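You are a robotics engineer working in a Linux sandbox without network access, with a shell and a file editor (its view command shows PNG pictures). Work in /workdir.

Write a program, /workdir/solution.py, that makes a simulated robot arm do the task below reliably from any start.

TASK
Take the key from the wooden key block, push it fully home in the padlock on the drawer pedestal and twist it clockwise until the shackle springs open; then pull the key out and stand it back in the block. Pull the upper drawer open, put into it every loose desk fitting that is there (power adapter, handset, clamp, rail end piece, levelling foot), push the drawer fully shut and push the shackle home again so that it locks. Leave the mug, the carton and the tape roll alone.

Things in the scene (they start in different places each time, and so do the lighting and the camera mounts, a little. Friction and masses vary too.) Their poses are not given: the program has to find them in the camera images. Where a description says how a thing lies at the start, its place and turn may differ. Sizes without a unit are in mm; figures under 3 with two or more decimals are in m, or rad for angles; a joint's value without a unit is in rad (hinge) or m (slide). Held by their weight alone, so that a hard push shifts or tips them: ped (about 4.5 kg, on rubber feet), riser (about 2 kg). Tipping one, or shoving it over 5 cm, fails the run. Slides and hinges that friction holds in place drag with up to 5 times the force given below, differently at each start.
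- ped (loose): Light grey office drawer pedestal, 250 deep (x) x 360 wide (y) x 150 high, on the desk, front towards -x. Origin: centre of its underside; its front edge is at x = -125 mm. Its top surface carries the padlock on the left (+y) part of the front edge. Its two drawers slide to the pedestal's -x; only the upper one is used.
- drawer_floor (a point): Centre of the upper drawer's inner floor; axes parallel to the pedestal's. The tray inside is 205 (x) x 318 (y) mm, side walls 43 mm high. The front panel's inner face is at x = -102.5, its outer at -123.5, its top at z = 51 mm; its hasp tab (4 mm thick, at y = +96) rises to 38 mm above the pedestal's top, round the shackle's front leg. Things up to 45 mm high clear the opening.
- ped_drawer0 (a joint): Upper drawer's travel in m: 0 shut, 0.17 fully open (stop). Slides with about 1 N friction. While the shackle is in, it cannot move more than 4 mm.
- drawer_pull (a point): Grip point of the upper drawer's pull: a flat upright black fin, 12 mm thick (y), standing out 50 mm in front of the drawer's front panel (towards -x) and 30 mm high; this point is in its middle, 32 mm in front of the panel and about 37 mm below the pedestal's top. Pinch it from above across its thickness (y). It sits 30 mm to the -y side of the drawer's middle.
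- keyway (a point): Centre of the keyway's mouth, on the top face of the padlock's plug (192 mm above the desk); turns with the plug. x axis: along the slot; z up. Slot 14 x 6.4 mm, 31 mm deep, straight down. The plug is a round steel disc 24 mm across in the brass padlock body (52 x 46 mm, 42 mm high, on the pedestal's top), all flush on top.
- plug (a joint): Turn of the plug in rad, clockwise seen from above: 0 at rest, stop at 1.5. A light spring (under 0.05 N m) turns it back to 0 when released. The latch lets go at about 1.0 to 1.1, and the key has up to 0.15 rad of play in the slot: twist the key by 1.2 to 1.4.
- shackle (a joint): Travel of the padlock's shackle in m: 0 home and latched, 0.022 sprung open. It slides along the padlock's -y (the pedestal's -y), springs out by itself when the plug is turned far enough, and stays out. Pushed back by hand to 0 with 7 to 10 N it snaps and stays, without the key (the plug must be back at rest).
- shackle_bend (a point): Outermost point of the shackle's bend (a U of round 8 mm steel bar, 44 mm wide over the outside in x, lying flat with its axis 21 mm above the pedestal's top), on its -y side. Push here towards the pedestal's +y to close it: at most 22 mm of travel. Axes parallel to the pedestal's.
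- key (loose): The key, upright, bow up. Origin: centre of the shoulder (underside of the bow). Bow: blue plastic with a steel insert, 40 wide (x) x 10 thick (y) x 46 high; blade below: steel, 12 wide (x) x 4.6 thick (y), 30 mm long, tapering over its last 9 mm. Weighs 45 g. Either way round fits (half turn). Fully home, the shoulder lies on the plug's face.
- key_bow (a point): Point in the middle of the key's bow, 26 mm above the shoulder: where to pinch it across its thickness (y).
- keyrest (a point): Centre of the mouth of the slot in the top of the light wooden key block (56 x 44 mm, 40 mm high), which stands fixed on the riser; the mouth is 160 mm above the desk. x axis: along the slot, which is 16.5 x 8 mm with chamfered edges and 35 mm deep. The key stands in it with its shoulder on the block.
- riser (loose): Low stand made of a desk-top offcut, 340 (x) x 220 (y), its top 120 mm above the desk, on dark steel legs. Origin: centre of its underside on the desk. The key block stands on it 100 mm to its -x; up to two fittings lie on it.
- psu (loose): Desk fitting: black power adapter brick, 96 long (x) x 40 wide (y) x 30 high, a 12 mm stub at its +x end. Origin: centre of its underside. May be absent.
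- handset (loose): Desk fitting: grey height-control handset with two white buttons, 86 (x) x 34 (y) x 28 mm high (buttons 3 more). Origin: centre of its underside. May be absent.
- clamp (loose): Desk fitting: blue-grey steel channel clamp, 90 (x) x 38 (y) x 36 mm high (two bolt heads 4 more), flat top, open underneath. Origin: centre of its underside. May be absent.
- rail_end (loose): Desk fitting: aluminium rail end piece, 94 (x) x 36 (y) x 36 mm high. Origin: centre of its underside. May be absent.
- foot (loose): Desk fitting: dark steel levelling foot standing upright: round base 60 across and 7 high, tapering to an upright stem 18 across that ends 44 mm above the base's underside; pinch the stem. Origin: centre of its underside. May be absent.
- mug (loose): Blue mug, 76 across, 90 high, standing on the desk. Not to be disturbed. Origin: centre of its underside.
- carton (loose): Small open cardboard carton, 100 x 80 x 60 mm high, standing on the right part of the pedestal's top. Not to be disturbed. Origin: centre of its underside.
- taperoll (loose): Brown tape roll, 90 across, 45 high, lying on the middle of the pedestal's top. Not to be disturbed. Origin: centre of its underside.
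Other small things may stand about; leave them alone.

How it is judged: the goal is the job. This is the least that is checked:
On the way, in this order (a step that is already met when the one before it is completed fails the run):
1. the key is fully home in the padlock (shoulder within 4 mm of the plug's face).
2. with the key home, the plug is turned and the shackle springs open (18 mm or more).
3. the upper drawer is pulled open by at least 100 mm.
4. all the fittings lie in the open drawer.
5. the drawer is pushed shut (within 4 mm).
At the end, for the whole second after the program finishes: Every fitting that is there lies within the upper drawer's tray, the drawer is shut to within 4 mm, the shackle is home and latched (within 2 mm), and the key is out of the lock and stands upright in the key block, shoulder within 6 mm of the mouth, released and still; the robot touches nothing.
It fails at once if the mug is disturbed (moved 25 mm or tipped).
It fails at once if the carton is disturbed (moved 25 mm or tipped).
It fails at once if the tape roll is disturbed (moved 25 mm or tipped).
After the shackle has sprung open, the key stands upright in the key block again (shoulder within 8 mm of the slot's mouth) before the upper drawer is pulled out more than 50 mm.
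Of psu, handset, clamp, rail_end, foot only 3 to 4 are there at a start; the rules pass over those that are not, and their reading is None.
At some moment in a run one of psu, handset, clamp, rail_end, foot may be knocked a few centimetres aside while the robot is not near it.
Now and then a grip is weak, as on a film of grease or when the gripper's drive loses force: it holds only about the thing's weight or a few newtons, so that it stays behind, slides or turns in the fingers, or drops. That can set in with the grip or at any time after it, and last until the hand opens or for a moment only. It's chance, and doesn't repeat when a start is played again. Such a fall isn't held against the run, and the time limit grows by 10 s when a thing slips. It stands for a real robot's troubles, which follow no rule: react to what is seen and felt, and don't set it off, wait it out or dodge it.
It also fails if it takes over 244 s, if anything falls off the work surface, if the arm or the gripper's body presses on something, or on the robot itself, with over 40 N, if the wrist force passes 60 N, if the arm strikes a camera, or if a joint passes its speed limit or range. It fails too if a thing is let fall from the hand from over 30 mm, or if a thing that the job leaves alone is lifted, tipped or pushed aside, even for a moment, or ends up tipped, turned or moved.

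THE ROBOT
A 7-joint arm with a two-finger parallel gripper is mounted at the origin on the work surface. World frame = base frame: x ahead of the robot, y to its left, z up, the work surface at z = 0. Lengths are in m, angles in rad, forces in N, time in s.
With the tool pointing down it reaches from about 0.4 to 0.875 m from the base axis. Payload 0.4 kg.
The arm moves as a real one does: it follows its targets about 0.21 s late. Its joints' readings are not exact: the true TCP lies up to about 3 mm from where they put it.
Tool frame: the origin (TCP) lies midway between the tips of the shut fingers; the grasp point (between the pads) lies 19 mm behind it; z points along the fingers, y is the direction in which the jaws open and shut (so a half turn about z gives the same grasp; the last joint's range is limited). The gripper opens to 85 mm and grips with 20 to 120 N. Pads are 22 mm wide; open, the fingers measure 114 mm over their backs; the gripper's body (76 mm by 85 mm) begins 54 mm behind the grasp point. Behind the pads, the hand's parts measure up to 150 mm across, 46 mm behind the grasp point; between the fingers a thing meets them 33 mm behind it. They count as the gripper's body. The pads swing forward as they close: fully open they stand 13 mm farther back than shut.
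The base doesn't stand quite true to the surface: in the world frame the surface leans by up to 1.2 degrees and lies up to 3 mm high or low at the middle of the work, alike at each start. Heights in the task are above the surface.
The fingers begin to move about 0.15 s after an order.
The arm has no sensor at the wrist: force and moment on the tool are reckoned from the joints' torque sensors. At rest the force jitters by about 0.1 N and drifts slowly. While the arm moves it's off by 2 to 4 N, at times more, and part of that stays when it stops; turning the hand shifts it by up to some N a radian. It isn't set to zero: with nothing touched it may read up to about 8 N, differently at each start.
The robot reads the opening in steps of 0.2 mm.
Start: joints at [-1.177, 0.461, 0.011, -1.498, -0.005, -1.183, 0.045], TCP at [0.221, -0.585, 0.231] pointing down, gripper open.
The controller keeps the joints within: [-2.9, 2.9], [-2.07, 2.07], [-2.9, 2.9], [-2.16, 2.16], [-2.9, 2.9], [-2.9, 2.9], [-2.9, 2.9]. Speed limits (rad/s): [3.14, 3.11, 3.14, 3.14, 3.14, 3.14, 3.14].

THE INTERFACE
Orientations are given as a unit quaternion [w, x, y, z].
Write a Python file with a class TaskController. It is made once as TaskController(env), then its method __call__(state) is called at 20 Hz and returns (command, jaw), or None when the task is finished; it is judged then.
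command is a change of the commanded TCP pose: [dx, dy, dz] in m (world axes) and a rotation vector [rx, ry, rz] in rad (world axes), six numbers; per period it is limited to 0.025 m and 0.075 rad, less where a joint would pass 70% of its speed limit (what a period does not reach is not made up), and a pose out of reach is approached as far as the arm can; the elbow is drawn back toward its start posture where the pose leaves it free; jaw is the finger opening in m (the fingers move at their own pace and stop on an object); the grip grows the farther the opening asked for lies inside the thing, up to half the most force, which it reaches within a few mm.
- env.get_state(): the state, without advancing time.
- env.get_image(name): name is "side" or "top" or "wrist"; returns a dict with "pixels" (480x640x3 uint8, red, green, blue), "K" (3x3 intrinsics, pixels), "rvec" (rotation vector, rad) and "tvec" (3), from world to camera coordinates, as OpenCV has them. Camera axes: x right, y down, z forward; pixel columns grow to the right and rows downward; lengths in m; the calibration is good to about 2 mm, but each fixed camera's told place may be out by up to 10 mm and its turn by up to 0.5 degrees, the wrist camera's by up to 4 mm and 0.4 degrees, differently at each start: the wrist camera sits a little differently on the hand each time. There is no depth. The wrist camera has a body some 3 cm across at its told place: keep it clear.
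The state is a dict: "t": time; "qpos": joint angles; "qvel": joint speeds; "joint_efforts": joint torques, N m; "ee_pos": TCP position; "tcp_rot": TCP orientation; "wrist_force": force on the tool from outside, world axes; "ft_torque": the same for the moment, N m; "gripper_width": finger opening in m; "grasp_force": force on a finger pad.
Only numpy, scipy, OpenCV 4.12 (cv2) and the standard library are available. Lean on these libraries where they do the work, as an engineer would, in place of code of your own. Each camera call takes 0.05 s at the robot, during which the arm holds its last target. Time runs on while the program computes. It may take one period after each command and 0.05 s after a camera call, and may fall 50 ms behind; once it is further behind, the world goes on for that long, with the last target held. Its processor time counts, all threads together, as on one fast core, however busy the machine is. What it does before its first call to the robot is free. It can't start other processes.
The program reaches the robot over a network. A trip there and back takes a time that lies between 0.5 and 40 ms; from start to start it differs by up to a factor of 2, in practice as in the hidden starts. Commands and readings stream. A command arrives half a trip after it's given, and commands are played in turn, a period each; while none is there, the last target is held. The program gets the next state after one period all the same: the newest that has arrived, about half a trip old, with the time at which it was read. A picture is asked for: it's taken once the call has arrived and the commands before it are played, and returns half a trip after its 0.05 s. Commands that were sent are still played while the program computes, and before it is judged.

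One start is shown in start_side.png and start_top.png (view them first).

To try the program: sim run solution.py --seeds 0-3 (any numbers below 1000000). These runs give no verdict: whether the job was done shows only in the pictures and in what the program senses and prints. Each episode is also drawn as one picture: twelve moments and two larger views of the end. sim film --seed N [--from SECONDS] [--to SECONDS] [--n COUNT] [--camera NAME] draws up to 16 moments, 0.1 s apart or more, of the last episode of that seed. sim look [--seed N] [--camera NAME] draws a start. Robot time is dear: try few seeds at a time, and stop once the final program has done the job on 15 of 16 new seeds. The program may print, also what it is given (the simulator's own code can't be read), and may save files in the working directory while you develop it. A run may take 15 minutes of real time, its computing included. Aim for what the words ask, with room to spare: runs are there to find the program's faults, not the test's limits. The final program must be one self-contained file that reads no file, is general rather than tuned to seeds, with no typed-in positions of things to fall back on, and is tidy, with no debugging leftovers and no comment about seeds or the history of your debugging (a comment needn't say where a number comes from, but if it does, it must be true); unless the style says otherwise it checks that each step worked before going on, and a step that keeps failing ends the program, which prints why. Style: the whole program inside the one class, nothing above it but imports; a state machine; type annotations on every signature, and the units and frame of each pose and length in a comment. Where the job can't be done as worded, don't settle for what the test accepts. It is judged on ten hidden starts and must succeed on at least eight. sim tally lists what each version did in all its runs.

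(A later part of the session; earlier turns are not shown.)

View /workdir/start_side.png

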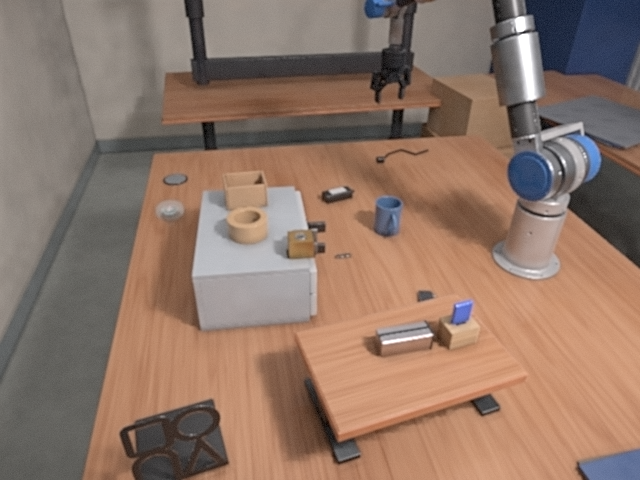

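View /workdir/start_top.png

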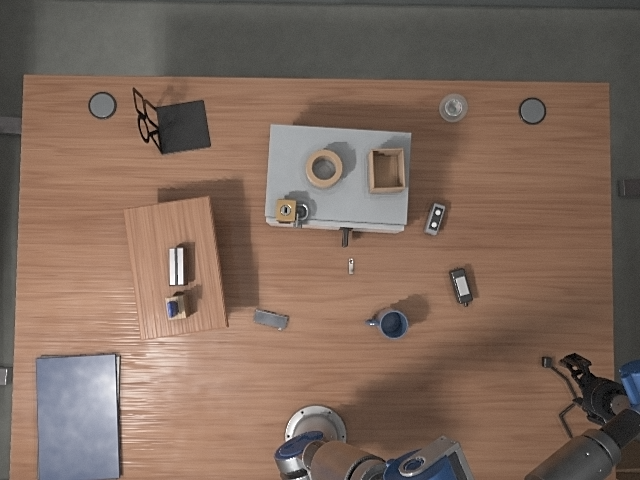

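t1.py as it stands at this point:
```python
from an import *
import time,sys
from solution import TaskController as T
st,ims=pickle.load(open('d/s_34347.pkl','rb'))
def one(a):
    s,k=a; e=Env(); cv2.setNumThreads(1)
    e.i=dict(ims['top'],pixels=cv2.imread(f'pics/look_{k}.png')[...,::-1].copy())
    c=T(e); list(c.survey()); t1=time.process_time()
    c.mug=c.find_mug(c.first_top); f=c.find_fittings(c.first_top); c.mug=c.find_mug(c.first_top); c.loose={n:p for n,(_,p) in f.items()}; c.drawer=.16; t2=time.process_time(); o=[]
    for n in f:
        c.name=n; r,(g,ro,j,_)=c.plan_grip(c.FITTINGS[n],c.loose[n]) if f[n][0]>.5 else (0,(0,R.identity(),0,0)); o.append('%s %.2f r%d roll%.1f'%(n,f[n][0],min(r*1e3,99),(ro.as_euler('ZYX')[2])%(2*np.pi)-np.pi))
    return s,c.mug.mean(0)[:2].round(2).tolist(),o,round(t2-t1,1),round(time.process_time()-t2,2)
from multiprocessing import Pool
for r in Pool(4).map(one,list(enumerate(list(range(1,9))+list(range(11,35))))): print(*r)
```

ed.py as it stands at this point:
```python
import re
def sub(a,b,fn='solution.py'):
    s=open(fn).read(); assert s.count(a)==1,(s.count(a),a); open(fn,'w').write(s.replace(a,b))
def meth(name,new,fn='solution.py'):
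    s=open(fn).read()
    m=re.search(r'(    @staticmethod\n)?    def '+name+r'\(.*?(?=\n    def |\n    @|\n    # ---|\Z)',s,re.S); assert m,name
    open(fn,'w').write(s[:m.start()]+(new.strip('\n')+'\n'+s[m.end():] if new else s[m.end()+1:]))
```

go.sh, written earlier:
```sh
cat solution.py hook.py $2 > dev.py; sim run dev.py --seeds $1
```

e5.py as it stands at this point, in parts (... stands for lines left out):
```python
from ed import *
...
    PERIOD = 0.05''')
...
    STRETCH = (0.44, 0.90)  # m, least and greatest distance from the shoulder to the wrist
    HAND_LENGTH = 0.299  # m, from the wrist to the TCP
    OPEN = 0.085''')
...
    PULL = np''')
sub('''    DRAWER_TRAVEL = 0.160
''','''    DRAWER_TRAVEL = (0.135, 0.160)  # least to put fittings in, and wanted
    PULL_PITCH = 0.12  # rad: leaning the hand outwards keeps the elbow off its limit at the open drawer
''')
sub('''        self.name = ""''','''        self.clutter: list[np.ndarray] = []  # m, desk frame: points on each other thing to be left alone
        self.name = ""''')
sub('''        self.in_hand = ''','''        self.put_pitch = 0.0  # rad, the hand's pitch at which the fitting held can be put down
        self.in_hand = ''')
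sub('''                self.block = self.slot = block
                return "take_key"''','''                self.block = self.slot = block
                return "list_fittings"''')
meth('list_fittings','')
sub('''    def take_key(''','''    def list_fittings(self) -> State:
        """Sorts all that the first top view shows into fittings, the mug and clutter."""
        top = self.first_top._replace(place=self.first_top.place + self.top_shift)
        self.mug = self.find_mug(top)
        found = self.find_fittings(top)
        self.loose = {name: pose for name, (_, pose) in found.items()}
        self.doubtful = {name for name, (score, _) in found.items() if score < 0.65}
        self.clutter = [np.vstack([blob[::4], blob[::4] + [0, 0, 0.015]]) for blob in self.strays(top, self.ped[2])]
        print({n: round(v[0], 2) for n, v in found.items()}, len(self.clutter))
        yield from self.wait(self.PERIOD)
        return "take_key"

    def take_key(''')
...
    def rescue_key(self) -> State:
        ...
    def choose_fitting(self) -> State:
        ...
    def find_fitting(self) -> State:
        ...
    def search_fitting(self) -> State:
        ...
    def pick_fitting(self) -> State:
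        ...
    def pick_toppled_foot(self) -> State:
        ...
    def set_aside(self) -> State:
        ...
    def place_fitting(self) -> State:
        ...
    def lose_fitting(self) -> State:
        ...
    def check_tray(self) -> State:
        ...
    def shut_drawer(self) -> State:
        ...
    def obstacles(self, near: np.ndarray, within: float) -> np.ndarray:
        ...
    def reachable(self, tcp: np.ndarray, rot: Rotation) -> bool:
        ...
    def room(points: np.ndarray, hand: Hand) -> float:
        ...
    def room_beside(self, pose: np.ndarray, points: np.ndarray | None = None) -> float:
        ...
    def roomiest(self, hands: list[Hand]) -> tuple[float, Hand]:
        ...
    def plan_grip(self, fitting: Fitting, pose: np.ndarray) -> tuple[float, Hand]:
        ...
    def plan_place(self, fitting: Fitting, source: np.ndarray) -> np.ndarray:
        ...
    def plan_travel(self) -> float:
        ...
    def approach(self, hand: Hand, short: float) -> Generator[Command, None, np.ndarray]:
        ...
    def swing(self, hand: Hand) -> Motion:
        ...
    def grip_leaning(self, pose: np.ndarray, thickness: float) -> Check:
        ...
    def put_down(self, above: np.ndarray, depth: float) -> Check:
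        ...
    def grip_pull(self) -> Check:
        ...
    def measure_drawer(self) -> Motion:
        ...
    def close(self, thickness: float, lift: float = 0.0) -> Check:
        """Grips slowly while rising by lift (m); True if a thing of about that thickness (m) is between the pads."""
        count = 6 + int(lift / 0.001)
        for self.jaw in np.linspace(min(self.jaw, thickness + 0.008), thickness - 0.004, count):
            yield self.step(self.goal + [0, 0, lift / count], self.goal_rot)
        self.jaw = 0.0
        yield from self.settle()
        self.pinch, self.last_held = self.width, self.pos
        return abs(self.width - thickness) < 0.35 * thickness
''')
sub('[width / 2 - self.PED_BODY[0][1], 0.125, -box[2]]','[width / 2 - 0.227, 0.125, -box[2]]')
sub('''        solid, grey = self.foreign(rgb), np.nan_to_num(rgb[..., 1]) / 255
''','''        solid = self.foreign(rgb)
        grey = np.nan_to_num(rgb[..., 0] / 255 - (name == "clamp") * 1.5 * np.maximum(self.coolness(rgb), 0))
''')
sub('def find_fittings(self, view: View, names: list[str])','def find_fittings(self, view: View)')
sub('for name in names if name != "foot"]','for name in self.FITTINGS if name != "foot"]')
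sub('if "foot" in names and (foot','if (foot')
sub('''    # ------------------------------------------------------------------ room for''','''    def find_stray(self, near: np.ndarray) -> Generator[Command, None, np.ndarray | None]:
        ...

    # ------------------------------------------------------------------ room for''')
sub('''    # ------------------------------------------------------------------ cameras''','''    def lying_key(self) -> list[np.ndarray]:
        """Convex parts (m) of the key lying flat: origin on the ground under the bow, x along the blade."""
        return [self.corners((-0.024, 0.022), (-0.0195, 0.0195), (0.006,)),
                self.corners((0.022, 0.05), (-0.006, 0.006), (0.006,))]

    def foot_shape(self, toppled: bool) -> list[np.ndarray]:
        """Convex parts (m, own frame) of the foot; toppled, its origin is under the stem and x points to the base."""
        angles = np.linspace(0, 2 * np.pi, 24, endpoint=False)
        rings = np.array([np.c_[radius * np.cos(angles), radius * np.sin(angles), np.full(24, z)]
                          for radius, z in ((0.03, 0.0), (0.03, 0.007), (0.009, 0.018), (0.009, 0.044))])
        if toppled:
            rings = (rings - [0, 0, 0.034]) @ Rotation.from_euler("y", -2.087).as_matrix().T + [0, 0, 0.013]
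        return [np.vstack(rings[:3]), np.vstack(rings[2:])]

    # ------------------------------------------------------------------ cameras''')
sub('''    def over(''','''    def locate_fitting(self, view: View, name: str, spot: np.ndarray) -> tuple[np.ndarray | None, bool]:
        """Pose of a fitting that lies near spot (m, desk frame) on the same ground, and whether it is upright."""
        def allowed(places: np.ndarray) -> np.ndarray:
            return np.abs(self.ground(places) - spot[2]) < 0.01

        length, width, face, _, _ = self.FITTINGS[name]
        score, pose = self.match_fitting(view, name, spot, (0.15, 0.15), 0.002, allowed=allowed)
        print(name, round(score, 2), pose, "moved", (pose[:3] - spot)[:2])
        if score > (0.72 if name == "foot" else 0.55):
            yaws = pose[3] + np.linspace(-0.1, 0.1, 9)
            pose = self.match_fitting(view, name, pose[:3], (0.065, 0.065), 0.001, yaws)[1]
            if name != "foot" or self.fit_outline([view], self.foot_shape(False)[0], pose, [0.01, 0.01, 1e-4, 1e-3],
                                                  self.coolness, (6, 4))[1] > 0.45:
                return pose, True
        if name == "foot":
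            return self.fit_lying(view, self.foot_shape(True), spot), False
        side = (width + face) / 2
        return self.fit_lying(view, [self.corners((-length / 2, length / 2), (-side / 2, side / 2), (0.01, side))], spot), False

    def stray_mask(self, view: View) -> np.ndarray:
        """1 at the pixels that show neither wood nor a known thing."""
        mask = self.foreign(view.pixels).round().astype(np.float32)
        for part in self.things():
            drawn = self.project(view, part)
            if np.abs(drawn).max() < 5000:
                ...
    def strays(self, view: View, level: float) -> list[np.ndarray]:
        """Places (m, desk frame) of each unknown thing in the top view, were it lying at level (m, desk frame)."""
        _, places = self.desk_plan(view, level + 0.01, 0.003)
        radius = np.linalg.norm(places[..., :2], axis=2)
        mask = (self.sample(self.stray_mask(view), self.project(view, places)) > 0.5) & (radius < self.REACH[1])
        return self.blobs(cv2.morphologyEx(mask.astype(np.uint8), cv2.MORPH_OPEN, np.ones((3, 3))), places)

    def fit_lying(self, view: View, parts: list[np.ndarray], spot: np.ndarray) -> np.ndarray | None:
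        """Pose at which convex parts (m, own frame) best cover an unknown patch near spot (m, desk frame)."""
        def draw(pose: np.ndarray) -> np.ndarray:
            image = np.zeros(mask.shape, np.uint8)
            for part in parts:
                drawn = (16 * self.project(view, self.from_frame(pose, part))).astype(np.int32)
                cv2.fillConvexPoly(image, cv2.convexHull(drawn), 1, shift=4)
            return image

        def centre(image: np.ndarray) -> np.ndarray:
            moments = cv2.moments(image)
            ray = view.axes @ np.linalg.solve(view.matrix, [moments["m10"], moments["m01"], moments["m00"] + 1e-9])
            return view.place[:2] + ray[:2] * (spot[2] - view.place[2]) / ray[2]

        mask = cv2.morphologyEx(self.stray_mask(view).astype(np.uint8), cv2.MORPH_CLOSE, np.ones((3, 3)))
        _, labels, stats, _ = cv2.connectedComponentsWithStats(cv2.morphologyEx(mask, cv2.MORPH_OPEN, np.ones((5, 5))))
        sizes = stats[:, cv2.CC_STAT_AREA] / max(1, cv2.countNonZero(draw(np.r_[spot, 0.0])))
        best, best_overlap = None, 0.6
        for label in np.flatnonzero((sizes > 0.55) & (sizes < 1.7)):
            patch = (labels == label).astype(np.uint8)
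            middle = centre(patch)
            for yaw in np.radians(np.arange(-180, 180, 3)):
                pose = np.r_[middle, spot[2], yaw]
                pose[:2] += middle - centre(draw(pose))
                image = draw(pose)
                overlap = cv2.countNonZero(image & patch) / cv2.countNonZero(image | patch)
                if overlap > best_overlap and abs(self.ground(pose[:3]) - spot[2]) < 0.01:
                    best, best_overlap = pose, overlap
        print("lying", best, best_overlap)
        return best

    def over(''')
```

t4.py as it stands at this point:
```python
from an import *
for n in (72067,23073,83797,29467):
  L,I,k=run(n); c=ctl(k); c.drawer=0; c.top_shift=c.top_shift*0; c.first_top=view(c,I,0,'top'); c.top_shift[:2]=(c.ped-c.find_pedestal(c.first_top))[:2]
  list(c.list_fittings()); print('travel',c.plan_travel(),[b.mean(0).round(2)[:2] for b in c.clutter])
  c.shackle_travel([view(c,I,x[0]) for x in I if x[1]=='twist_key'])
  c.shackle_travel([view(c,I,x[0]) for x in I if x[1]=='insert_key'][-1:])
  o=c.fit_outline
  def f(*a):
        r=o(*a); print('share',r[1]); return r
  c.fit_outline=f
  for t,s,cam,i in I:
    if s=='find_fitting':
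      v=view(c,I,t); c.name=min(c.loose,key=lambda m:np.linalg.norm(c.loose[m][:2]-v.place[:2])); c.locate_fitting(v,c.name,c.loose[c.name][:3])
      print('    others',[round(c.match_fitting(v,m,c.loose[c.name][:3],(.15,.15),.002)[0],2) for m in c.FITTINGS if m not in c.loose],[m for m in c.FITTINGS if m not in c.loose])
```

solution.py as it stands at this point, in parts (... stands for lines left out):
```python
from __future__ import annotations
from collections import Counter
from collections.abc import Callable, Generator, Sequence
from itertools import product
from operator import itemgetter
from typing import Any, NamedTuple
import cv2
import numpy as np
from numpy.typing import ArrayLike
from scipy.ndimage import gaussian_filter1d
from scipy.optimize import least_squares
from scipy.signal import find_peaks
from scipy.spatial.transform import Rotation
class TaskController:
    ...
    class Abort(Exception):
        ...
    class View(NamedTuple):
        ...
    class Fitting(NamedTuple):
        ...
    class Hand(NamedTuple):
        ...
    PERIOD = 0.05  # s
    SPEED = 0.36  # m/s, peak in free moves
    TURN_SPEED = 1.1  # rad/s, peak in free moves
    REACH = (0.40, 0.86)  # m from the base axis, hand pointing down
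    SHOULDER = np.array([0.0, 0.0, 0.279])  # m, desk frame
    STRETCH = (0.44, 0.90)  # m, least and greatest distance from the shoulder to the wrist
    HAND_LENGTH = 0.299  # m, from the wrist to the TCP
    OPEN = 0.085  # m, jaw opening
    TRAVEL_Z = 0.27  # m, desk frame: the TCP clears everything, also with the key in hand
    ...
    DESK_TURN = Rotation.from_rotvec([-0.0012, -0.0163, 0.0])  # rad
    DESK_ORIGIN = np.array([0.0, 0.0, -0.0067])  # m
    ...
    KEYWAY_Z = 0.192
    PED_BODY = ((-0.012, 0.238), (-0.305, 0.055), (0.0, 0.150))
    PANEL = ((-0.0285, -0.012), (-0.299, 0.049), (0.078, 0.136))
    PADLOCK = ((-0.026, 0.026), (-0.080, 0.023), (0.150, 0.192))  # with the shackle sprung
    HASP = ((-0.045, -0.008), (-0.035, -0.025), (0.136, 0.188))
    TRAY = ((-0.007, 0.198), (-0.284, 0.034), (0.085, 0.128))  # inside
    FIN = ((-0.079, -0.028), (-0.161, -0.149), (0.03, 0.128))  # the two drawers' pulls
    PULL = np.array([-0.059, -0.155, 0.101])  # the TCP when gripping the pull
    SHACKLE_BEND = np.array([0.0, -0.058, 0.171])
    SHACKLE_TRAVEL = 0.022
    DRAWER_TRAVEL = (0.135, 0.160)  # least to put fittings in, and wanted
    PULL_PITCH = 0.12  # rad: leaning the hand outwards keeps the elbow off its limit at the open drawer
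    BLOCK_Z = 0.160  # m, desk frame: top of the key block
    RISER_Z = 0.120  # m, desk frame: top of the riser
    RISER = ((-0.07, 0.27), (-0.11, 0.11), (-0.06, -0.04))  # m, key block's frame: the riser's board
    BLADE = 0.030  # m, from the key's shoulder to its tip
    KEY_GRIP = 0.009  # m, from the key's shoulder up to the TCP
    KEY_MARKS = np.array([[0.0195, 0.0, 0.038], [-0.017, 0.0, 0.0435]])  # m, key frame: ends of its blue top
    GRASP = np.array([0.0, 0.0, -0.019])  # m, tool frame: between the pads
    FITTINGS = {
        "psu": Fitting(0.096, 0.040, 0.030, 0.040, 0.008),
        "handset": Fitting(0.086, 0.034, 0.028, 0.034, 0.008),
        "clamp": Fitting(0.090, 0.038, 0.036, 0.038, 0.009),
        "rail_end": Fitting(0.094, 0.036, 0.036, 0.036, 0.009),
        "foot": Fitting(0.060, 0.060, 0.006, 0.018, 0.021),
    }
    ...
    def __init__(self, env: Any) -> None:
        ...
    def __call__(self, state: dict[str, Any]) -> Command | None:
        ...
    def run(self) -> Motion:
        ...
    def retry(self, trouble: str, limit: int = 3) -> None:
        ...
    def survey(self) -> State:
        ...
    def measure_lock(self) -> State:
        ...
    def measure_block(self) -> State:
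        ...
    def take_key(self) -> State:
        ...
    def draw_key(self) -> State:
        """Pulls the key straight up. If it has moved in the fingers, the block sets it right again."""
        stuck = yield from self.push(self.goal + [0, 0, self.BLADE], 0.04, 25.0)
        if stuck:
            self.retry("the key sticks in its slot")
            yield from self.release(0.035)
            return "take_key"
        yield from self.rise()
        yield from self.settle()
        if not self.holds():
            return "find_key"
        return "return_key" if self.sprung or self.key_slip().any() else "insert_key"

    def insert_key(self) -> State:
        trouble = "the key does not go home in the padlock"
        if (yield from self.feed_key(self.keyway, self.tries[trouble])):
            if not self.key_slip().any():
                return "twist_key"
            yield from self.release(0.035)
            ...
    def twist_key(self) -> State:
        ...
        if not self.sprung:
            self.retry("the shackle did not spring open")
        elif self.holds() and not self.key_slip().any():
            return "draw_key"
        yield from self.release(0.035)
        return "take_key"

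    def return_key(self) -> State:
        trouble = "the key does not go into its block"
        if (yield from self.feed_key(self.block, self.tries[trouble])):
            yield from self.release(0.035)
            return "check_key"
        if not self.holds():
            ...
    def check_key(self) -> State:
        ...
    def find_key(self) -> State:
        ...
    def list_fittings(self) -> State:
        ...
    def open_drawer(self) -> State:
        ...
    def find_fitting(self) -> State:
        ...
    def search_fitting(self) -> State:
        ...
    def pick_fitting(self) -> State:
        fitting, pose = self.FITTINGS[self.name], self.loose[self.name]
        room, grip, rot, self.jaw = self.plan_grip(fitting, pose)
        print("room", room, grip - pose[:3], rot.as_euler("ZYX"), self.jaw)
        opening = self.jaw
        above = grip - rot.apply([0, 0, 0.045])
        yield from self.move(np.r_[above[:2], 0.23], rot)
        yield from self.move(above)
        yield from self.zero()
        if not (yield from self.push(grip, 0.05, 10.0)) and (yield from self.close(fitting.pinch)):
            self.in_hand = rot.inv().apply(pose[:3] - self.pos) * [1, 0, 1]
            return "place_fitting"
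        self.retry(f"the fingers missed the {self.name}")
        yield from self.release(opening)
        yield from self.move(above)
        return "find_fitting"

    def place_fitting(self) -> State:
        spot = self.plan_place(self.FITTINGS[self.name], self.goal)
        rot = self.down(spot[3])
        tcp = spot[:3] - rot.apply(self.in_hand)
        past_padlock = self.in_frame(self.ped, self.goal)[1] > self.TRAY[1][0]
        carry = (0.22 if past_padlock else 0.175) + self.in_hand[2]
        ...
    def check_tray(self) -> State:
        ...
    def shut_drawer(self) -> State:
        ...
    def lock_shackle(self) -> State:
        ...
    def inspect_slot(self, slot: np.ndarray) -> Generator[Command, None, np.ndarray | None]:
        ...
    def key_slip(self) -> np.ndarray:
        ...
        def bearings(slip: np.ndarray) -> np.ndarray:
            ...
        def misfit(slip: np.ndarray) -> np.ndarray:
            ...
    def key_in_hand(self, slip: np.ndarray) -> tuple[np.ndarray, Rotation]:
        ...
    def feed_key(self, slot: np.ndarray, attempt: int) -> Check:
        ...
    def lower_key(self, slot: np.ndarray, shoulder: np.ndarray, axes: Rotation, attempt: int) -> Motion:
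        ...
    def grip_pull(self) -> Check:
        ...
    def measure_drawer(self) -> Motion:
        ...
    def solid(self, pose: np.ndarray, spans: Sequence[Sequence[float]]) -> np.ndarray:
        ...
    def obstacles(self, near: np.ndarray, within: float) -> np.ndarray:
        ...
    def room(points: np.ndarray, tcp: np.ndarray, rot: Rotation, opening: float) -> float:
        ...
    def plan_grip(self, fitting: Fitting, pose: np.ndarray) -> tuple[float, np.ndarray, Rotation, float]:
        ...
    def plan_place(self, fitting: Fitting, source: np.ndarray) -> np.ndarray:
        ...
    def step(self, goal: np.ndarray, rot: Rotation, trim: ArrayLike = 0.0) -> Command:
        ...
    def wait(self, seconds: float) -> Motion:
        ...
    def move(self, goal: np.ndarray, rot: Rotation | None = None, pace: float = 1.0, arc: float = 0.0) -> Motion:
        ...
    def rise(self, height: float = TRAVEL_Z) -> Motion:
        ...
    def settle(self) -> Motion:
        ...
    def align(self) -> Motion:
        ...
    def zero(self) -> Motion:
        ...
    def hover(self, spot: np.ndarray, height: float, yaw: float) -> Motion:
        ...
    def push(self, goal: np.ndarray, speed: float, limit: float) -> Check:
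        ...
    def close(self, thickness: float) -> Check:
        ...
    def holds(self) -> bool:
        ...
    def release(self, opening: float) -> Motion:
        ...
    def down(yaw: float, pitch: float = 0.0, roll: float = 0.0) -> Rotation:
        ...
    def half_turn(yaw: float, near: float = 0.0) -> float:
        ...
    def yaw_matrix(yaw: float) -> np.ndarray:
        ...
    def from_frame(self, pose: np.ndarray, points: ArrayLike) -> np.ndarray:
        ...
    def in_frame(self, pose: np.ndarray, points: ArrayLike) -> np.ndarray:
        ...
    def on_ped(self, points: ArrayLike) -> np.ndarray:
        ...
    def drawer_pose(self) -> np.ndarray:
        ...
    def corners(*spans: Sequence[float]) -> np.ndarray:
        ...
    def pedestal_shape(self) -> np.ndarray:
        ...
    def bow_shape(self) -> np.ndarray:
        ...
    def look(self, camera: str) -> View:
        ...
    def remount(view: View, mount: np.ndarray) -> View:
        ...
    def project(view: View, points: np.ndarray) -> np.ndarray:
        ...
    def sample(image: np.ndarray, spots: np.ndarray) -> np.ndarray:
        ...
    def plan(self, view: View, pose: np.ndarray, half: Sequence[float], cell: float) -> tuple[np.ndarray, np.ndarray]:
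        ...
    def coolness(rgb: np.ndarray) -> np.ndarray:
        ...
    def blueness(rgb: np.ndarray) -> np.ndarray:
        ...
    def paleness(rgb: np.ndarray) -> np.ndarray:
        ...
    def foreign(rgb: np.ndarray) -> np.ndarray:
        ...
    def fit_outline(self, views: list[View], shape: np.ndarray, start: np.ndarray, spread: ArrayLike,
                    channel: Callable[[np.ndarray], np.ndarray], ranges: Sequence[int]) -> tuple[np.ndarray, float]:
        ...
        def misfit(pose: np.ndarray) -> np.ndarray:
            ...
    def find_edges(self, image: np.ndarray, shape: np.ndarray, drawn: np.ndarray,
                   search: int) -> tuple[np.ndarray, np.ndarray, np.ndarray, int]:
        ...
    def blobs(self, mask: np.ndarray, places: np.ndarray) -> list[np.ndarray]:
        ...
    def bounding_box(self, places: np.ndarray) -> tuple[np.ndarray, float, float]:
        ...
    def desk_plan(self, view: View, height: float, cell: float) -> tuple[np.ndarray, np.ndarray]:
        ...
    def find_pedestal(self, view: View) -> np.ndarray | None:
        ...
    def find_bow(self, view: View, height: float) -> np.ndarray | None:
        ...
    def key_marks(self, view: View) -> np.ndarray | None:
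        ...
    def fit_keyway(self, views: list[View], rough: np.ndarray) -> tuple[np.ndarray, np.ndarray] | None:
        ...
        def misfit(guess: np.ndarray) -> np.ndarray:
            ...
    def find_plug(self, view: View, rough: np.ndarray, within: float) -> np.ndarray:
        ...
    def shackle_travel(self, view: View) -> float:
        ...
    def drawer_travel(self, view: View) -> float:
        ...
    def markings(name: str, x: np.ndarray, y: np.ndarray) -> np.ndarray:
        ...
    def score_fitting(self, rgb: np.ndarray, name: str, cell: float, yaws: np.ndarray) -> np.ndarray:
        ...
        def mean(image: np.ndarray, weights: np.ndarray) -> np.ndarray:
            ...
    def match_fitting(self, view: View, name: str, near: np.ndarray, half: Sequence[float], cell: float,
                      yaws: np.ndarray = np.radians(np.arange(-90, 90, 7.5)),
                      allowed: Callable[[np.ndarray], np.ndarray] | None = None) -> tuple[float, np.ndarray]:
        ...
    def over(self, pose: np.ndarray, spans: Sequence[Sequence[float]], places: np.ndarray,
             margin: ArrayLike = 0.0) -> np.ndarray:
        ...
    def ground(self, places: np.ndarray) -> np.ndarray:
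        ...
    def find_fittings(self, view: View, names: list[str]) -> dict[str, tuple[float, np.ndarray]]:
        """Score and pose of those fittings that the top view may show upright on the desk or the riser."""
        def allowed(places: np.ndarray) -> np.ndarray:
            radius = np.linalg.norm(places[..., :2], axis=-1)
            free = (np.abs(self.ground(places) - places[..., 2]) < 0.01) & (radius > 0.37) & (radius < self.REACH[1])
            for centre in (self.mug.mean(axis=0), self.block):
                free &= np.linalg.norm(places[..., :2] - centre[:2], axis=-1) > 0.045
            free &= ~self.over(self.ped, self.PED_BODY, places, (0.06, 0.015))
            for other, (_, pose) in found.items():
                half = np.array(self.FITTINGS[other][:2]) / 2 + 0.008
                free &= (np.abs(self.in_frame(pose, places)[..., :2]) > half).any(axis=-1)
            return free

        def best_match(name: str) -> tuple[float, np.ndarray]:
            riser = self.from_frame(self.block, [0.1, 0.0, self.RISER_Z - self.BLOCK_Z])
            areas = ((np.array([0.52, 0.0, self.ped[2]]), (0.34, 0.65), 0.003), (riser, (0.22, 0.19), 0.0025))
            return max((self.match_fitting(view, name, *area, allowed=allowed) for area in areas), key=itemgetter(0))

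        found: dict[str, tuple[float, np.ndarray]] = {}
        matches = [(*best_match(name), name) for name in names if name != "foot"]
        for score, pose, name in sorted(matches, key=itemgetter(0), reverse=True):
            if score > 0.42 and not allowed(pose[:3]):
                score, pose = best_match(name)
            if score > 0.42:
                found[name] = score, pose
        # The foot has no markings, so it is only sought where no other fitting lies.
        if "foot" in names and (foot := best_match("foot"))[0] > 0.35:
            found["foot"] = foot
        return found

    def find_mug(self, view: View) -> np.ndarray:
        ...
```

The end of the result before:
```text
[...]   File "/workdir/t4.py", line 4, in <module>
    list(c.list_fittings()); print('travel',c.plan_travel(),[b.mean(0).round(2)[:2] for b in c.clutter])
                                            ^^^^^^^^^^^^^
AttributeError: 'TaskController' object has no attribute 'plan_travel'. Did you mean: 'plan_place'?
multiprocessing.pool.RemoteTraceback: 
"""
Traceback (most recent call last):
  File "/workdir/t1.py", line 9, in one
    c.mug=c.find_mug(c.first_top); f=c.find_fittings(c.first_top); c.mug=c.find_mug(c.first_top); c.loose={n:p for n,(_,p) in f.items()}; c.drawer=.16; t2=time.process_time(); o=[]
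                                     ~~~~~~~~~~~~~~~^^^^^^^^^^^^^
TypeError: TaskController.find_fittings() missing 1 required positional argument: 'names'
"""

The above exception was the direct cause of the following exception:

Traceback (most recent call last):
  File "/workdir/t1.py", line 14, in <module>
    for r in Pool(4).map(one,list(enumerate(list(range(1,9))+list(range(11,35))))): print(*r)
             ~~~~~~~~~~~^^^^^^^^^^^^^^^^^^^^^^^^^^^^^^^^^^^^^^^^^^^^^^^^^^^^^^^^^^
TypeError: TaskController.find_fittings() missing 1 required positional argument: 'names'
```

```bash
cd /workdir; cp v2.py solution.py; sed -i "s/self.in_hand = '''/self.in_hand = np.zeros'''/" e5.py; python3 e5.py && python3 t4.py &&  OMP_NUM_THREADS=1 python3 t1.py | grep -oE "(clamp [0-9.]+|[a-z_]+ 0\.[345][0-9])" | xargs
```

```text
{'handset': 0.84, 'clamp': 0.7, 'foot': 0.97} 4
travel 0.16 [array([0.18, 0.63]), array([0.33, 0.13]), array([ 0.21, -0.65]), array([ 0.47, -0.09])]
shackle 0.022500000000000003 0.9305519163608551 0.5861688926815987 0.9305519163608551
shackle 0.0015000000000000005 0.4104430377483368 0.4104430377483368 0.11677765846252441
foot 0.99 [0.5676 0.3752 0.1178 0.    ] moved [-0.03   0.034]
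share 0.689922480620155
    others [0.19, 0.09] ['psu', 'rail_end']
clamp 0.8 [ 0.383 -0.317 -0.002  0.   ] moved [-0.002 -0.002]
    others [0.09, 0.2] ['psu', 'rail_end']
handset 0.92 [ 0.612  -0.369  -0.002   0.1309] moved [-0.004  0.   ]
    others [0.04, 0.17] ['psu', 'rail_end']
foot 0.98 [0.5656 0.3752 0.1178 0.    ] moved [-0.032  0.034]
share 0.5555555555555556
    others [0.12, 0.1] ['psu', 'rail_end']
{'psu': 0.88, 'rail_end': 0.86, 'clamp': 0.66, 'foot': 0.89} 4
travel 0.16 [array([0.18, 0.62]), array([0.33, 0.13]), array([ 0.21, -0.66]), array([ 0.47, -0.1 ])]
shackle 0.021 1.190387636423111 0.6077194735407829 1.190387636423111
shackle -0.0005 0.5090951770544052 0.5090951770544052 0.10793828591704369
clamp 0.83 [ 0.467  -0.345  -0.0015  0.    ] moved [-0.002  0.   ]
    others [0.48] ['handset']
psu 0.93 [ 0.572  -0.339  -0.0015  0.1309] moved [-0.002  0.   ]
    others [0.16] ['handset']
rail_end 0.84 [0.4819 0.4289 0.1187 0.2618] moved [-0.002  0.   ]
    others [0.16] ['handset']
foot 0.99 [0.5424 0.4964 0.1187 0.    ] moved [-0.024  0.07 ]
share 0.6136363636363636
    others [0.11] ['handset']
{'psu': 0.91, 'clamp': 0.61, 'foot': 0.92} 4
travel 0.16 [array([0.19, 0.62]), array([ 0.48, -0.09]), array([ 0.21, -0.65]), array([ 0.22, -0.7 ])]
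shackle 0.0205 1.1141444593667984 0.6008286327123642 1.1141444593667984
shackle -0.0005 0.5034938007593155 0.5034938007593155 0.15308215096592903
psu 0.96 [ 0.608  -0.358  -0.0017  0.    ] moved [-0.002 -0.004]
    others [0.38, 0.19] ['handset', 'rail_end']
clamp 0.71 [ 0.473  -0.391  -0.0017  0.2618] moved [-0.002 -0.004]
    others [0.44, 0.19] ['handset', 'rail_end']
foot 1.0 [0.633  0.3222 0.1183 0.    ] moved [-0.006  0.006]
share 0.5789473684210527
    others [0.1, 0.11] ['handset', 'rail_end']
{'psu': 0.91, 'clamp': 0.68, 'foot': 0.93} 16
travel 0.16 [array([0.18, 0.63]), array([0.33, 0.13]), array([0.27, 0.02]), array([ 0.21, -0.65]), array([ 0.47, -0.09]), array([0.16, 0.41]), array([0.21, 0.39]), array([0.15, 0.41]), array([0.21, 0.43]), array([ 0.22, -0.7 ]), array([0.14, 0.29]), array([0.13, 0.34]), array([0.16, 0.28]), array([0.19, 0.37]), array([0.16, 0.52]), array([0.13, 0.4 ])]
shackle 0.021500000000000002 1.430633783340454 0.7111615240573883 1.430633783340454
shackle 0.0 0.6364866197109222 0.6364866197109222 0.11696497723460197
clamp 0.81 [ 0.508  -0.324  -0.001  -0.3927] moved [ 0.    -0.006]
    others [0.42, 0.18] ['handset', 'rail_end']
psu 0.95 [ 0.593  -0.361  -0.001  -0.3927] moved [-0.002 -0.004]
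    others [0.15, 0.17] ['handset', 'rail_end']
foot 0.99 [0.6137 0.3049 0.1191 0.    ] moved [ 0.014 -0.034]
share 0.5072463768115942
    others [0.1, 0.06] ['handset', 'rail_end']
foot 0.55 clamp 0.57 clamp 0.59 clamp 0.61 clamp 0.60 clamp 0.70 clamp 0.64 clamp 0.53 foot 0.54 clamp 0.59 clamp 0.70 psu 0.44 clamp 0.56 clamp 0.64 clamp 0.62 clamp 0.56 clamp 0.59 clamp 0.65 clamp 0.61 clamp 0.72 clamp 0.51 clamp 0.65 clamp 0.55 clamp 0.57 foot 0.57 clamp 0.64 clamp 0.63 clamp 0.72 clamp 0.59
```

```bash
cd /workdir; cat > e6.py <<'E'
from ed import *
sub('* 1.5 * np.maximum','* 0.6 * np.maximum')
sub('if score < 0.65}','if score < (0.68 if name == "foot" else 0.55)}')
sub('if score > 0.42 and not','if score > 0.38 and not'); sub('if score > 0.42:','if score > 0.38:')
sub('centre[:2], axis=-1) > 0.045','centre[:2], axis=-1) > 0.055')
meth('locate_fitting','''
    def locate_fitting(self, view: View, name: str, spot: np.ndarray) -> tuple[np.ndarray | None, bool]:
        """Pose of a fitting that lies near spot (m, desk frame) on the same ground, and whether it is upright."""
        def allowed(places: np.ndarray) -> np.ndarray:
            return np.abs(self.ground(places) - spot[2]) < 0.01

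        length, width, face, _, _ = self.FITTINGS[name]
        score, pose = self.match_fitting(view, name, spot, (0.15, 0.15), 0.002, allowed=allowed)
        print(name, round(score, 2), pose, "moved", (pose[:3] - spot)[:2])
        if score > (0.9 if name == "foot" else 0.56):
            yaws = pose[3] + np.linspace(-0.1, 0.1, 9)
            return self.match_fitting(view, name, pose[:3], (0.065, 0.065), 0.001, yaws)[1], True
        if name == "foot":
            toppled = self.fit_lying(view, self.toppled_foot(), spot, max(0.6, score - 0.05))
            return (pose, True) if toppled is None and score > 0.7 else (toppled, False)
        side = (width + face) / 2
        box = self.corners((-length / 2, length / 2), (-side / 2, side / 2), (0.01, side))
        return self.fit_lying(view, [box], spot), False
''')
sub('''spot: np.ndarray) -> np.ndarray | None:
        """Pose at which convex parts (m, own frame) best cover an unknown patch near spot (m, desk frame)."""''','''spot: np.ndarray, least: float = 0.6) -> np.ndarray | None:
        """Pose at which convex parts (m, own frame) best cover an unknown patch near spot (m, desk frame).

        None unless the two outlines share that least part of their joint area.
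        """''')
sub('None, 0.6\n','None, least\n')
sub('''def foot_shape(self, toppled: bool) -> list[np.ndarray]:
        """Convex parts (m, own frame) of the foot; toppled, its origin is under the stem and x points to the base."""''','''def toppled_foot(self) -> list[np.ndarray]:
        """Convex parts (m) of the foot on its side: origin on the ground under the stem, x towards the base."""''')
sub('''        if toppled:
            rings =''','''        rings =''')
E
python3 e6.py
cat > inj.py <<'E'

_H=TaskController
class TaskController(_H):
    def __init__(s,env):
        _H.__init__(s,env); s._open=0; s._plan=None
    def __call__(s,st):
        r=_H.__call__(s,st)
        if s._plan is None: s._plan=eval(open('inj.txt').read()).get(int(abs(s._ims[0][3]['tvec'][0])*1e7)%100000,[])
        for p in list(s._plan):
            if s._st==p[0] and s.name==p[1] and eval(p[2],dict(x=s.pos[0],y=s.pos[1],z=s.pos[2])):
                s._plan.remove(p); s._open=5; print('DROP',p)
        if r is not None and s._open>0: s._open-=1; return r[0],s.pinch+.0035
        return r
E
cat > inj.txt <<'E'
{34347:[('insert_key','','y<.34')],
 14561:[('return_key','','y>.12')],
 72067:[('place_fitting','foot','y<.36'),('place_fitting','clamp','x>.40')],
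 23073:[('place_fitting','rail_end','y<.27'),('place_fitting','psu','y>-.2')]}
E
sh go.sh 0-3 inj.py | grep -v keyway
```

```text
seed 0: ran (43.73 s, 3.71 s of it while the program computed)
  peaks (forces smoothed over 0.04 s; joint_speed as a share of its limit): {'wrist_N': 3.92, 'joint_speed': 0.35}
  printed:
    [0.0 measure_lock] d/r_34347.pkl
    [12.6 measure_block] {'psu': 0.89, 'handset': 0.79, 'rail_end': 0.76, 'foot': 0.51} 5
    [15.5 list_fittings] [19.2 take_key] key 0.88 [-0.0002 -0.0001 -0.0001 -0.0007]
    [25.5 draw_key] [27.5 insert_key] DROP ('insert_key', '', 'y<.34')
    Trying again: the key slipped away.
    [29.7 find_key] key 0.16 [-0.0022  0.002   0.      0.1025]
    key 0.23 [-0.0039  0.0021  0.      0.0069]
    [33.1 rescue_key] stray [ 0.2095 -0.615   0.1288 -1.5708] 0.1679999828338623 0.15900000929832458
    stray [ 0.19    0.6     0.1288 -1.5708] 0.1980000138282776 0.12000000476837158
    stray [ 0.5279  0.1156  0.1288 -1.3258] 0.07203307747840881 0.0422012060880661
    stray [ 0.7904  0.3233  0.1288 -1.4056] 0.0902550220489502 0.025153091177344322
    stray [ 0.307  -0.6975  0.1288  0.    ] 0.006000012159347534 0.003000020980834961
    stray [ 0.2335 -0.6225  0.0938 -1.5708] 0.15299999713897705 0.0989999920129776
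    stray [ 0.187   0.6075  0.0938 -1.5708] 0.18300002813339233 0.11400000751018524
    stray [ 0.1555 -0.6495  0.0938 -1.5708] 0.0989999771118164 0.050999999046325684
    stray [ 0.5297  0.1187  0.0938 -1.3258] 0.07130546122789383 0.04438403621315956
    stray [ 0.7999  0.3029  0.0938 -1.3734] 0.032359182834625244 0.012355337850749493
    stray [ 0.214  -0.642   0.0088 -1.5708] 0.11400000751018524 0.07199998199939728
    stray [ 0.5339  0.1276  0.0088 -1.3258] 0.07785394787788391 0.04802205413579941
    lying [ 0.5347  0.1195 -0.0012  1.7802] 0.9275408784866944
    leaning -0.020071192403705362 [-1.3614  0.2     3.1416] [ 0.5347  0.1195 -0.0012  1.7802]
    Stopped in state 'rescue_key': there is no room for the hand at a fallen thing.
    [42.3 end] 
seed 1: ran (162.6 s, 4.31 s of it while the program computed)
  peaks (forces smoothed over 0.04 s; joint_speed as a share of its limit): {'wrist_N': 25.84, 'joint_speed': 0.7}
  printed:
    [0.0 measure_lock] d/r_14561.pkl
    [12.6 measure_block] {'handset': 0.84, 'rail_end': 0.79, 'clamp': 0.59, 'foot': 0.84} 6
    [15.5 list_fittings] [19.2 take_key] key 1.0 [-0.0004 -0.0001 -0.0001  0.0036]
    [24.2 draw_key] [26.3 insert_key] gap -0.0001 [-4.3029 -1.177  14.595 ]
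    [34.9 twist_key] shackle 0.021500000000000002 1.2999387979507446 0.5255618318915367 1.2999387979507446
    [40.5 draw_key] [42.4 return_key] DROP ('return_key', '', 'y>.12')
    Trying again: the key slipped away.
    [44.8 find_key] key 0.15 [-0.0039 -0.0001 -0.      0.0394]
    key 0.06 [ 0.0001  0.0008  0.     -0.0347]
    [48.2 rescue_key] stray [ 0.2455 -0.612   0.129   0.    ] 0.23099997639656067 0.17399999499320984
    stray [0.2365 0.597  0.129  0.    ] 0.21299996972084045 0.20399996638298035
    stray [ 0.4824  0.4306  0.129  -0.0454] 0.09453875571489334 0.0374613031744957
    stray [0.436  0.1275 0.129  0.    ] 0.06599999964237213 0.05099999159574509
    stray [ 0.1315 -0.1575  0.129  -1.5708] 0.020999997854232788 0.003000006079673767
    stray [ 0.28   -0.585   0.129  -1.5708] 0.0059999823570251465 0.0059999823570251465
    stray [ 0.2125 -0.6195  0.094   0.    ] 0.16499999165534973 0.1589999794960022
    stray [0.235  0.6045 0.094  0.    ] 0.21000000834465027 0.18900001049041748
    stray [ 0.4824  0.4442  0.094  -0.0624] 0.0952516421675682 0.03948545828461647
    stray [0.4345 0.1305 0.094  0.    ] 0.0690000057220459 0.05100000649690628
    stray [ 0.2335 -0.639   0.009  -1.5708] 0.12000000476837158 0.08099998533725739
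    stray [ 0.4843  0.4758  0.009  -0.0624] 0.10367273539304733 0.042479608207941055
    stray [0.433 0.141 0.009 0.   ] 0.07199999690055847 0.053999997675418854
    stray [ 0.142  -0.6735  0.009  -1.5708] 0.050999999046325684 0.024000003933906555
    lying [ 0.4357  0.1419 -0.001  -2.5656] 0.8883526383526383
    leaning 0.006141108512825635 [0.576  0.35   3.1416] [ 0.4357  0.1419 -0.001  -2.5656]
    [75.5 check_key] key 0.97 [ 0.0009  0.0024 -0.0001  0.0164]
    [79.2 open_drawer] drawer 0.157 [0.0276 0.0114]
    [89.8 find_fitting] clamp 0.88 [ 0.6    -0.31   -0.001   0.2618] moved [-0.004 -0.004]
    room 0.014 [-0.0232 -0.0062  0.009 ] [0.2618 0.     3.1416]
    [91.6 pick_fitting] [95.9 place_fitting] placed [ 0.0048 -0.0003 -0.0045] [-0.088 -0.233  0.085]
    [101.7 choose_fitting] [102.5 find_fitting] handset 0.84 [ 0.504  -0.328  -0.001   0.2618] moved [-0.004 -0.004]
    room 0.029 [0.    0.    0.008] [0.2868 0.     3.1416]
    [103.9 pick_fitting] [108.2 place_fitting] placed [ 0.0044 -0.0001 -0.005 ] [-0.088 -0.165  0.085]
    [114.2 choose_fitting] [115.0 find_fitting] rail_end 0.71 [0.4783 0.4237 0.1191 0.    ] moved [-0.038  0.06 ]
    room 0.011 [0.    0.    0.009] [-0.05    0.      3.1416]
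    [117.8 pick_fitting] [121.8 place_fitting] placed [ 0.0046 -0.0002 -0.0045] [-0.095 -0.017  0.085]
    [128.8 choose_fitting] [129.5 find_fitting] foot 0.99 [0.5968 0.3752 0.1191 0.    ] moved [-0.002  0.004]
    room 0.14 [0.    0.    0.021] [0.     0.     3.1416]
    [131.7 pick_fitting] [135.6 place_fitting] placed [ 0.0045 -0.0002 -0.0038] [-0.095 -0.077  0.085]
    [142.4 choose_fitting] [143.2 check_tray] clamp 1.0 handset 1.0 rail_end 1.0 foot 0.99129134 [144.5 shut_drawer] drawer 0.0005 [0.0276]
    [154.2 lock_shackle] shackle 0.0 0.7120553106069565 0.7120553106069565 0.2614385485649109
    Done: fittings stowed, drawer shut and locked, key in its block.
    [161.2 end] 
seed 2: ran (151.05 s, 4.34 s of it while the program computed)
  peaks (forces smoothed over 0.04 s; joint_speed as a share of its limit): {'wrist_N': 26.63, 'joint_speed': 0.43}
  printed:
    [0.0 measure_lock] d/r_72067.pkl
    [12.8 measure_block] {'handset': 0.84, 'clamp': 0.74, 'foot': 0.97} 4
    [15.5 list_fittings] [19.2 take_key] key 0.9 [-0.0003  0.0002 -0.0001 -0.0004]
    [25.4 draw_key] [27.4 insert_key] gap -0.0002 [-6.2023 -0.2476 13.8159]
    [36.3 twist_key] shackle 0.022500000000000003 0.9313480257987976 0.5845997482538223 0.9313480257987976
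    [41.8 draw_key] [43.8 return_key] gap -0.0002 [-0.3493  1.6303  6.9506]
    [52.9 check_key] key 0.93 [ 0.0006  0.0007 -0.0001 -0.0081]
    [54.6 open_drawer] drawer 0.1595 [0.03   0.0219]
    [64.8 find_fitting] foot 0.99 [0.5679 0.3751 0.1182 0.    ] moved [-0.03   0.034]
    room 0.116 [0.    0.    0.021] [0.     0.     3.1416]
    [67.0 pick_fitting] [70.7 place_fitting] DROP ('place_fitting', 'foot', 'y<.36')
    Trying again: the foot slipped away.
    [73.4 find_fitting] foot 0.47 [ 0.3929  0.1528 -0.0017  0.    ] moved [-0.15  -0.068]
    lying None 0.6
    Trying again: the foot is not where it was expected.
    [74.7 search_fitting] stray [ 0.2095 -0.6165  0.1283 -1.5708] 0.16499999165534973 0.1589999794960022
    stray [ 0.187   0.6015  0.1283 -1.5708] 0.19499999284744263 0.11400000751018524
    stray [0.547  0.267  0.1283 0.    ] 0.054000020027160645 0.05400000512599945
    stray [ 0.271  -0.597   0.1283 -1.5708] 0.006000041961669922 0.0059999823570251465
    stray [ 0.2365 -0.6255  0.0933 -1.5708] 0.1470000147819519 0.09299999475479126
    stray [ 0.184   0.609   0.0933 -1.5708] 0.17999997735023499 0.10799999535083771
    stray [0.55   0.276  0.0933 0.    ] 0.06000000238418579 0.05400000512599945
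    stray [ 0.1525 -0.6555  0.0933 -1.5708] 0.08700001239776611 0.04500000178813934
    stray [ 0.265  -0.615   0.0933  0.    ] 0.006000012159347534 0.0059999823570251465
    stray [ 0.2372 -0.6457  0.0083  1.4382] 0.11339646577835083 0.04460523650050163
    stray [0.556  0.2925 0.0083 0.    ] 0.06000000238418579 0.05700001120567322
    stray [ 0.2515 -0.66    0.0083  0.    ] 0.009000018239021301 0.0059999823570251465
    [79.8 find_fitting] foot 1.0 [0.547  0.269  0.1183 0.    ] moved [0.    0.002]
    room 0.06 [0.    0.    0.021] [0.     0.     3.1416]
    [83.6 pick_fitting] [87.4 place_fitting] placed [ 0.0005  0.0002 -0.0002] [-0.0963 -0.005   0.085 ]
    [93.3 choose_fitting] [94.1 find_fitting] clamp 0.75 [ 0.383  -0.317  -0.0017  0.    ] moved [-0.002 -0.002]
    room 0.008 [0.    0.    0.009] [0.05   0.     3.1416]
    [96.8 pick_fitting] [101.3 place_fitting] DROP ('place_fitting', 'clamp', 'x>.40')
    Trying again: the clamp slipped away.
    [104.0 lose_fitting] [104.5 find_fitting] clamp 0.16 [ 0.3636 -0.1881 -0.0017 -0.9163] moved [-0.108 -0.012]
    lying [ 0.4791 -0.2716 -0.0017 -2.7227] 0.9004250151791136
    Trying again: the clamp is seen too much from the side.
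    clamp 0.18 [ 0.3371 -0.1736 -0.0017 -1.309 ] moved [-0.142  0.098]
    lying [ 0.4766 -0.2737 -0.0017 -2.7227] 0.8852401129943502
    room 0.017 [0.    0.    0.009] [0.4189 0.     3.1416]
    [107.4 pick_fitting] [111.8 place_fitting] placed [ 0.0006  0.     -0.0001] [-0.0893 -0.233   0.085 ]
    [117.5 choose_fitting] [118.3 find_fitting] handset 0.9 [ 0.612  -0.369  -0.0017  0.1309] moved [-0.004  0.   ]
    room 0.093 [0.    0.    0.008] [0.1559 0.     3.1416]
    [120.0 pick_fitting] [124.5 place_fitting] placed [ 0.0002  0.0001 -0.0002] [-0.0893 -0.165   0.085 ]
    [130.8 choose_fitting] [131.5 check_tray] foot 0.9696159 clamp 0.99614775 handset 1.0 [132.9 shut_drawer] drawer 0.0005 [0.0335]
    [142.7 lock_shackle] shackle -0.0025 0.5128086060285568 0.5128086060285568 0.25246357172727585
    Done: fittings stowed, drawer shut and locked, key in its block.
    [149.7 end] 
seed 3: ran (202.17 s, 5.38 s of it while the program computed)
  peaks (forces smoothed over 0.04 s; joint_speed as a share of its limit): {'wrist_N': 25.48, 'joint_speed': 0.35}
  printed:
    [0.0 measure_lock] d/r_23073.pkl
    [12.7 measure_block] {'psu': 0.88, 'rail_end': 0.85, 'clamp': 0.67, 'foot': 0.89} 4
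    [15.8 list_fittings] [19.5 take_key] key 0.74 [-0.0001 -0.0001 -0.0001  0.0006]
    [25.9 draw_key] [27.9 insert_key] gap 0.0009 [ 0.2886  1.0441 13.5777]
    [37.0 twist_key] shackle 0.021 1.1942516267299652 0.5991395711898804 1.1942516267299652
    [42.6 draw_key] [44.6 return_key] gap 0.0006 [-0.8452  0.4501  7.4906]
    [54.4 check_key] key 0.61 [-0.0001  0.0013 -0.0001  0.0054]
    [56.0 open_drawer] drawer 0.1585 [0.0234 0.015 ]
    [67.2 find_fitting] psu 0.93 [ 0.572  -0.339  -0.0015  0.1309] moved [-0.002  0.   ]
    room 0.019 [0.    0.    0.008] [0.1059 0.     3.1416]
    [68.9 pick_fitting] [73.2 place_fitting] DROP ('place_fitting', 'psu', 'y>-.2')
    Trying again: the psu slipped away.
    [75.9 lose_fitting] [76.4 find_fitting] psu 0.88 [ 0.5142 -0.1473  0.0835  0.3927] moved [-0.01   0.026]
    clamp 0.83 [ 0.467  -0.345  -0.0015  0.    ] moved [-0.002  0.   ]
    room 0.031 [0.    0.    0.009] [0.     0.     3.1416]
    [79.7 pick_fitting] [84.2 place_fitting] placed [ 0.0002  0.     -0.0005] [-0.0888 -0.121   0.085 ]
    [90.3 choose_fitting] [91.1 find_fitting] foot 1.0 [0.5424 0.4967 0.1187 0.    ] moved [-0.024  0.07 ]
    room 0.012 [0.    0.    0.021] [-0.3     0.      3.1416]
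    [94.1 pick_fitting] [97.9 place_fitting] placed [0.0006 0.0004 0.0003] [-0.0958 -0.005   0.085 ]
    [105.4 choose_fitting] [106.1 find_fitting] rail_end 0.85 [0.4819 0.4292 0.1187 0.2618] moved [-0.002  0.   ]
    room 0.034 [0.    0.    0.009] [0.2368 0.     3.1416]
    [108.8 pick_fitting] [112.9 place_fitting] DROP ('place_fitting', 'rail_end', 'y<.27')
    Trying again: the rail_end slipped away.
    [116.1 lose_fitting] [116.2 find_fitting] rail_end 0.2 [ 0.3616 -0.0147 -0.0015 -0.1309] moved [-0.146 -0.11 ]
    lying None 0.6
    Trying again: the rail_end is not where it was expected.
    [117.6 search_fitting] stray [ 0.208  -0.639   0.1285  0.    ] 0.156000018119812 0.12000000476837158
    stray [ 0.1885  0.6     0.1285 -1.5708] 0.1979999840259552 0.11699998378753662
    stray [ 0.7801  0.3295  0.1285 -1.212 ] 0.1007724404335022 0.02738763950765133
    stray [ 0.2545 -0.5595  0.1285 -1.5708] 0.05699998140335083 0.03899998962879181
    stray [ 0.2995 -0.6975  0.1285  0.    ] 0.020999997854232788 0.003000020980834961
    stray [ 0.2305 -0.66    0.0935  0.    ] 0.0990000069141388 0.078000009059906
    stray [ 0.1855  0.6075  0.0935 -1.5708] 0.18300002813339233 0.11100000143051147
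    stray [ 0.1525 -0.657   0.0935 -1.5708] 0.08399999141693115 0.04500000178813934
    stray [ 0.2485 -0.5775  0.0935 -1.5708] 0.05699998140335083 0.039000004529953
    stray [ 0.7923  0.3178  0.0935 -1.3258] 0.05820855498313904 0.01600734516978264
    stray [ 0.232  -0.6225  0.0085 -1.5708] 0.0690000057220459 0.041999995708465576
    stray [ 0.2095 -0.6825  0.0085  0.    ] 0.07499998807907104 0.03299999237060547
    [122.3 shut_drawer] drawer 0.0005 [0.0308]
    [133.7 find_fitting] rail_end 0.09 [ 0.4816  0.0793 -0.0015  0.6545] moved [-0.026 -0.016]
    lying [ 0.4936  0.0627 -0.0015 -2.5133] 0.9722325754752144
    Trying again: the rail_end is seen too much from the side.
    rail_end 0.11 [ 0.3576  0.1187 -0.0015  1.309 ] moved [-0.136  0.056]
    lying [ 0.4933  0.0622 -0.0015 -2.5133] 0.9739272134709397
    room 0.007 [-0.0194 -0.0141  0.009 ] [0.6283 0.     3.1416]
    [136.5 pick_fitting] [141.3 set_aside] [150.4 open_drawer] drawer 0.158 [0.0224 0.0162]
    [161.1 find_fitting] rail_end 0.1 [0.5411 0.3862 0.1185 0.    ] moved [0.018 0.02 ]
    lying [ 0.5481  0.3677  0.1185 -3.1416] 0.9810372401188028
    room 0.104 [0.    0.    0.009] [0.     0.     3.1416]
    [163.9 pick_fitting] [168.1 place_fitting] Trying again: the rail_end slipped away.
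    [168.9 lose_fitting] [169.0 find_fitting] rail_end 0.13 [0.5482 0.3865 0.1185 0.    ] moved [0.002 0.02 ]
    lying [ 0.5455  0.3676  0.1185 -3.1416] 0.9736588499839384
    room 0.102 [0.    0.    0.009] [0.     0.     3.1416]
    [170.5 pick_fitting] [174.6 place_fitting] placed [0.0007 0.0002 0.0002] [-0.0955 -0.057   0.085 ]
    [181.5 choose_fitting] [182.2 check_tray] psu 1.0 clamp 1.0 foot 0.9729635 rail_end 1.0 [183.7 shut_drawer] drawer 0.0005 [0.031]
    [193.7 lock_shackle] shackle 0.0 0.6783930361270905 0.6783930361270905 0.21532899886369705
    Done: fittings stowed, drawer shut and locked, key in its block.
    [200.8 end] 
seed 0 drawn, picture: /workdir/pics/film_19_0.png
seed 1 drawn, picture: /workdir/pics/film_19_1.png
seed 2 drawn, picture: /workdir/pics/film_19_2.png
seed 3 drawn, picture: /workdir/pics/film_19_3.png
4 run
```

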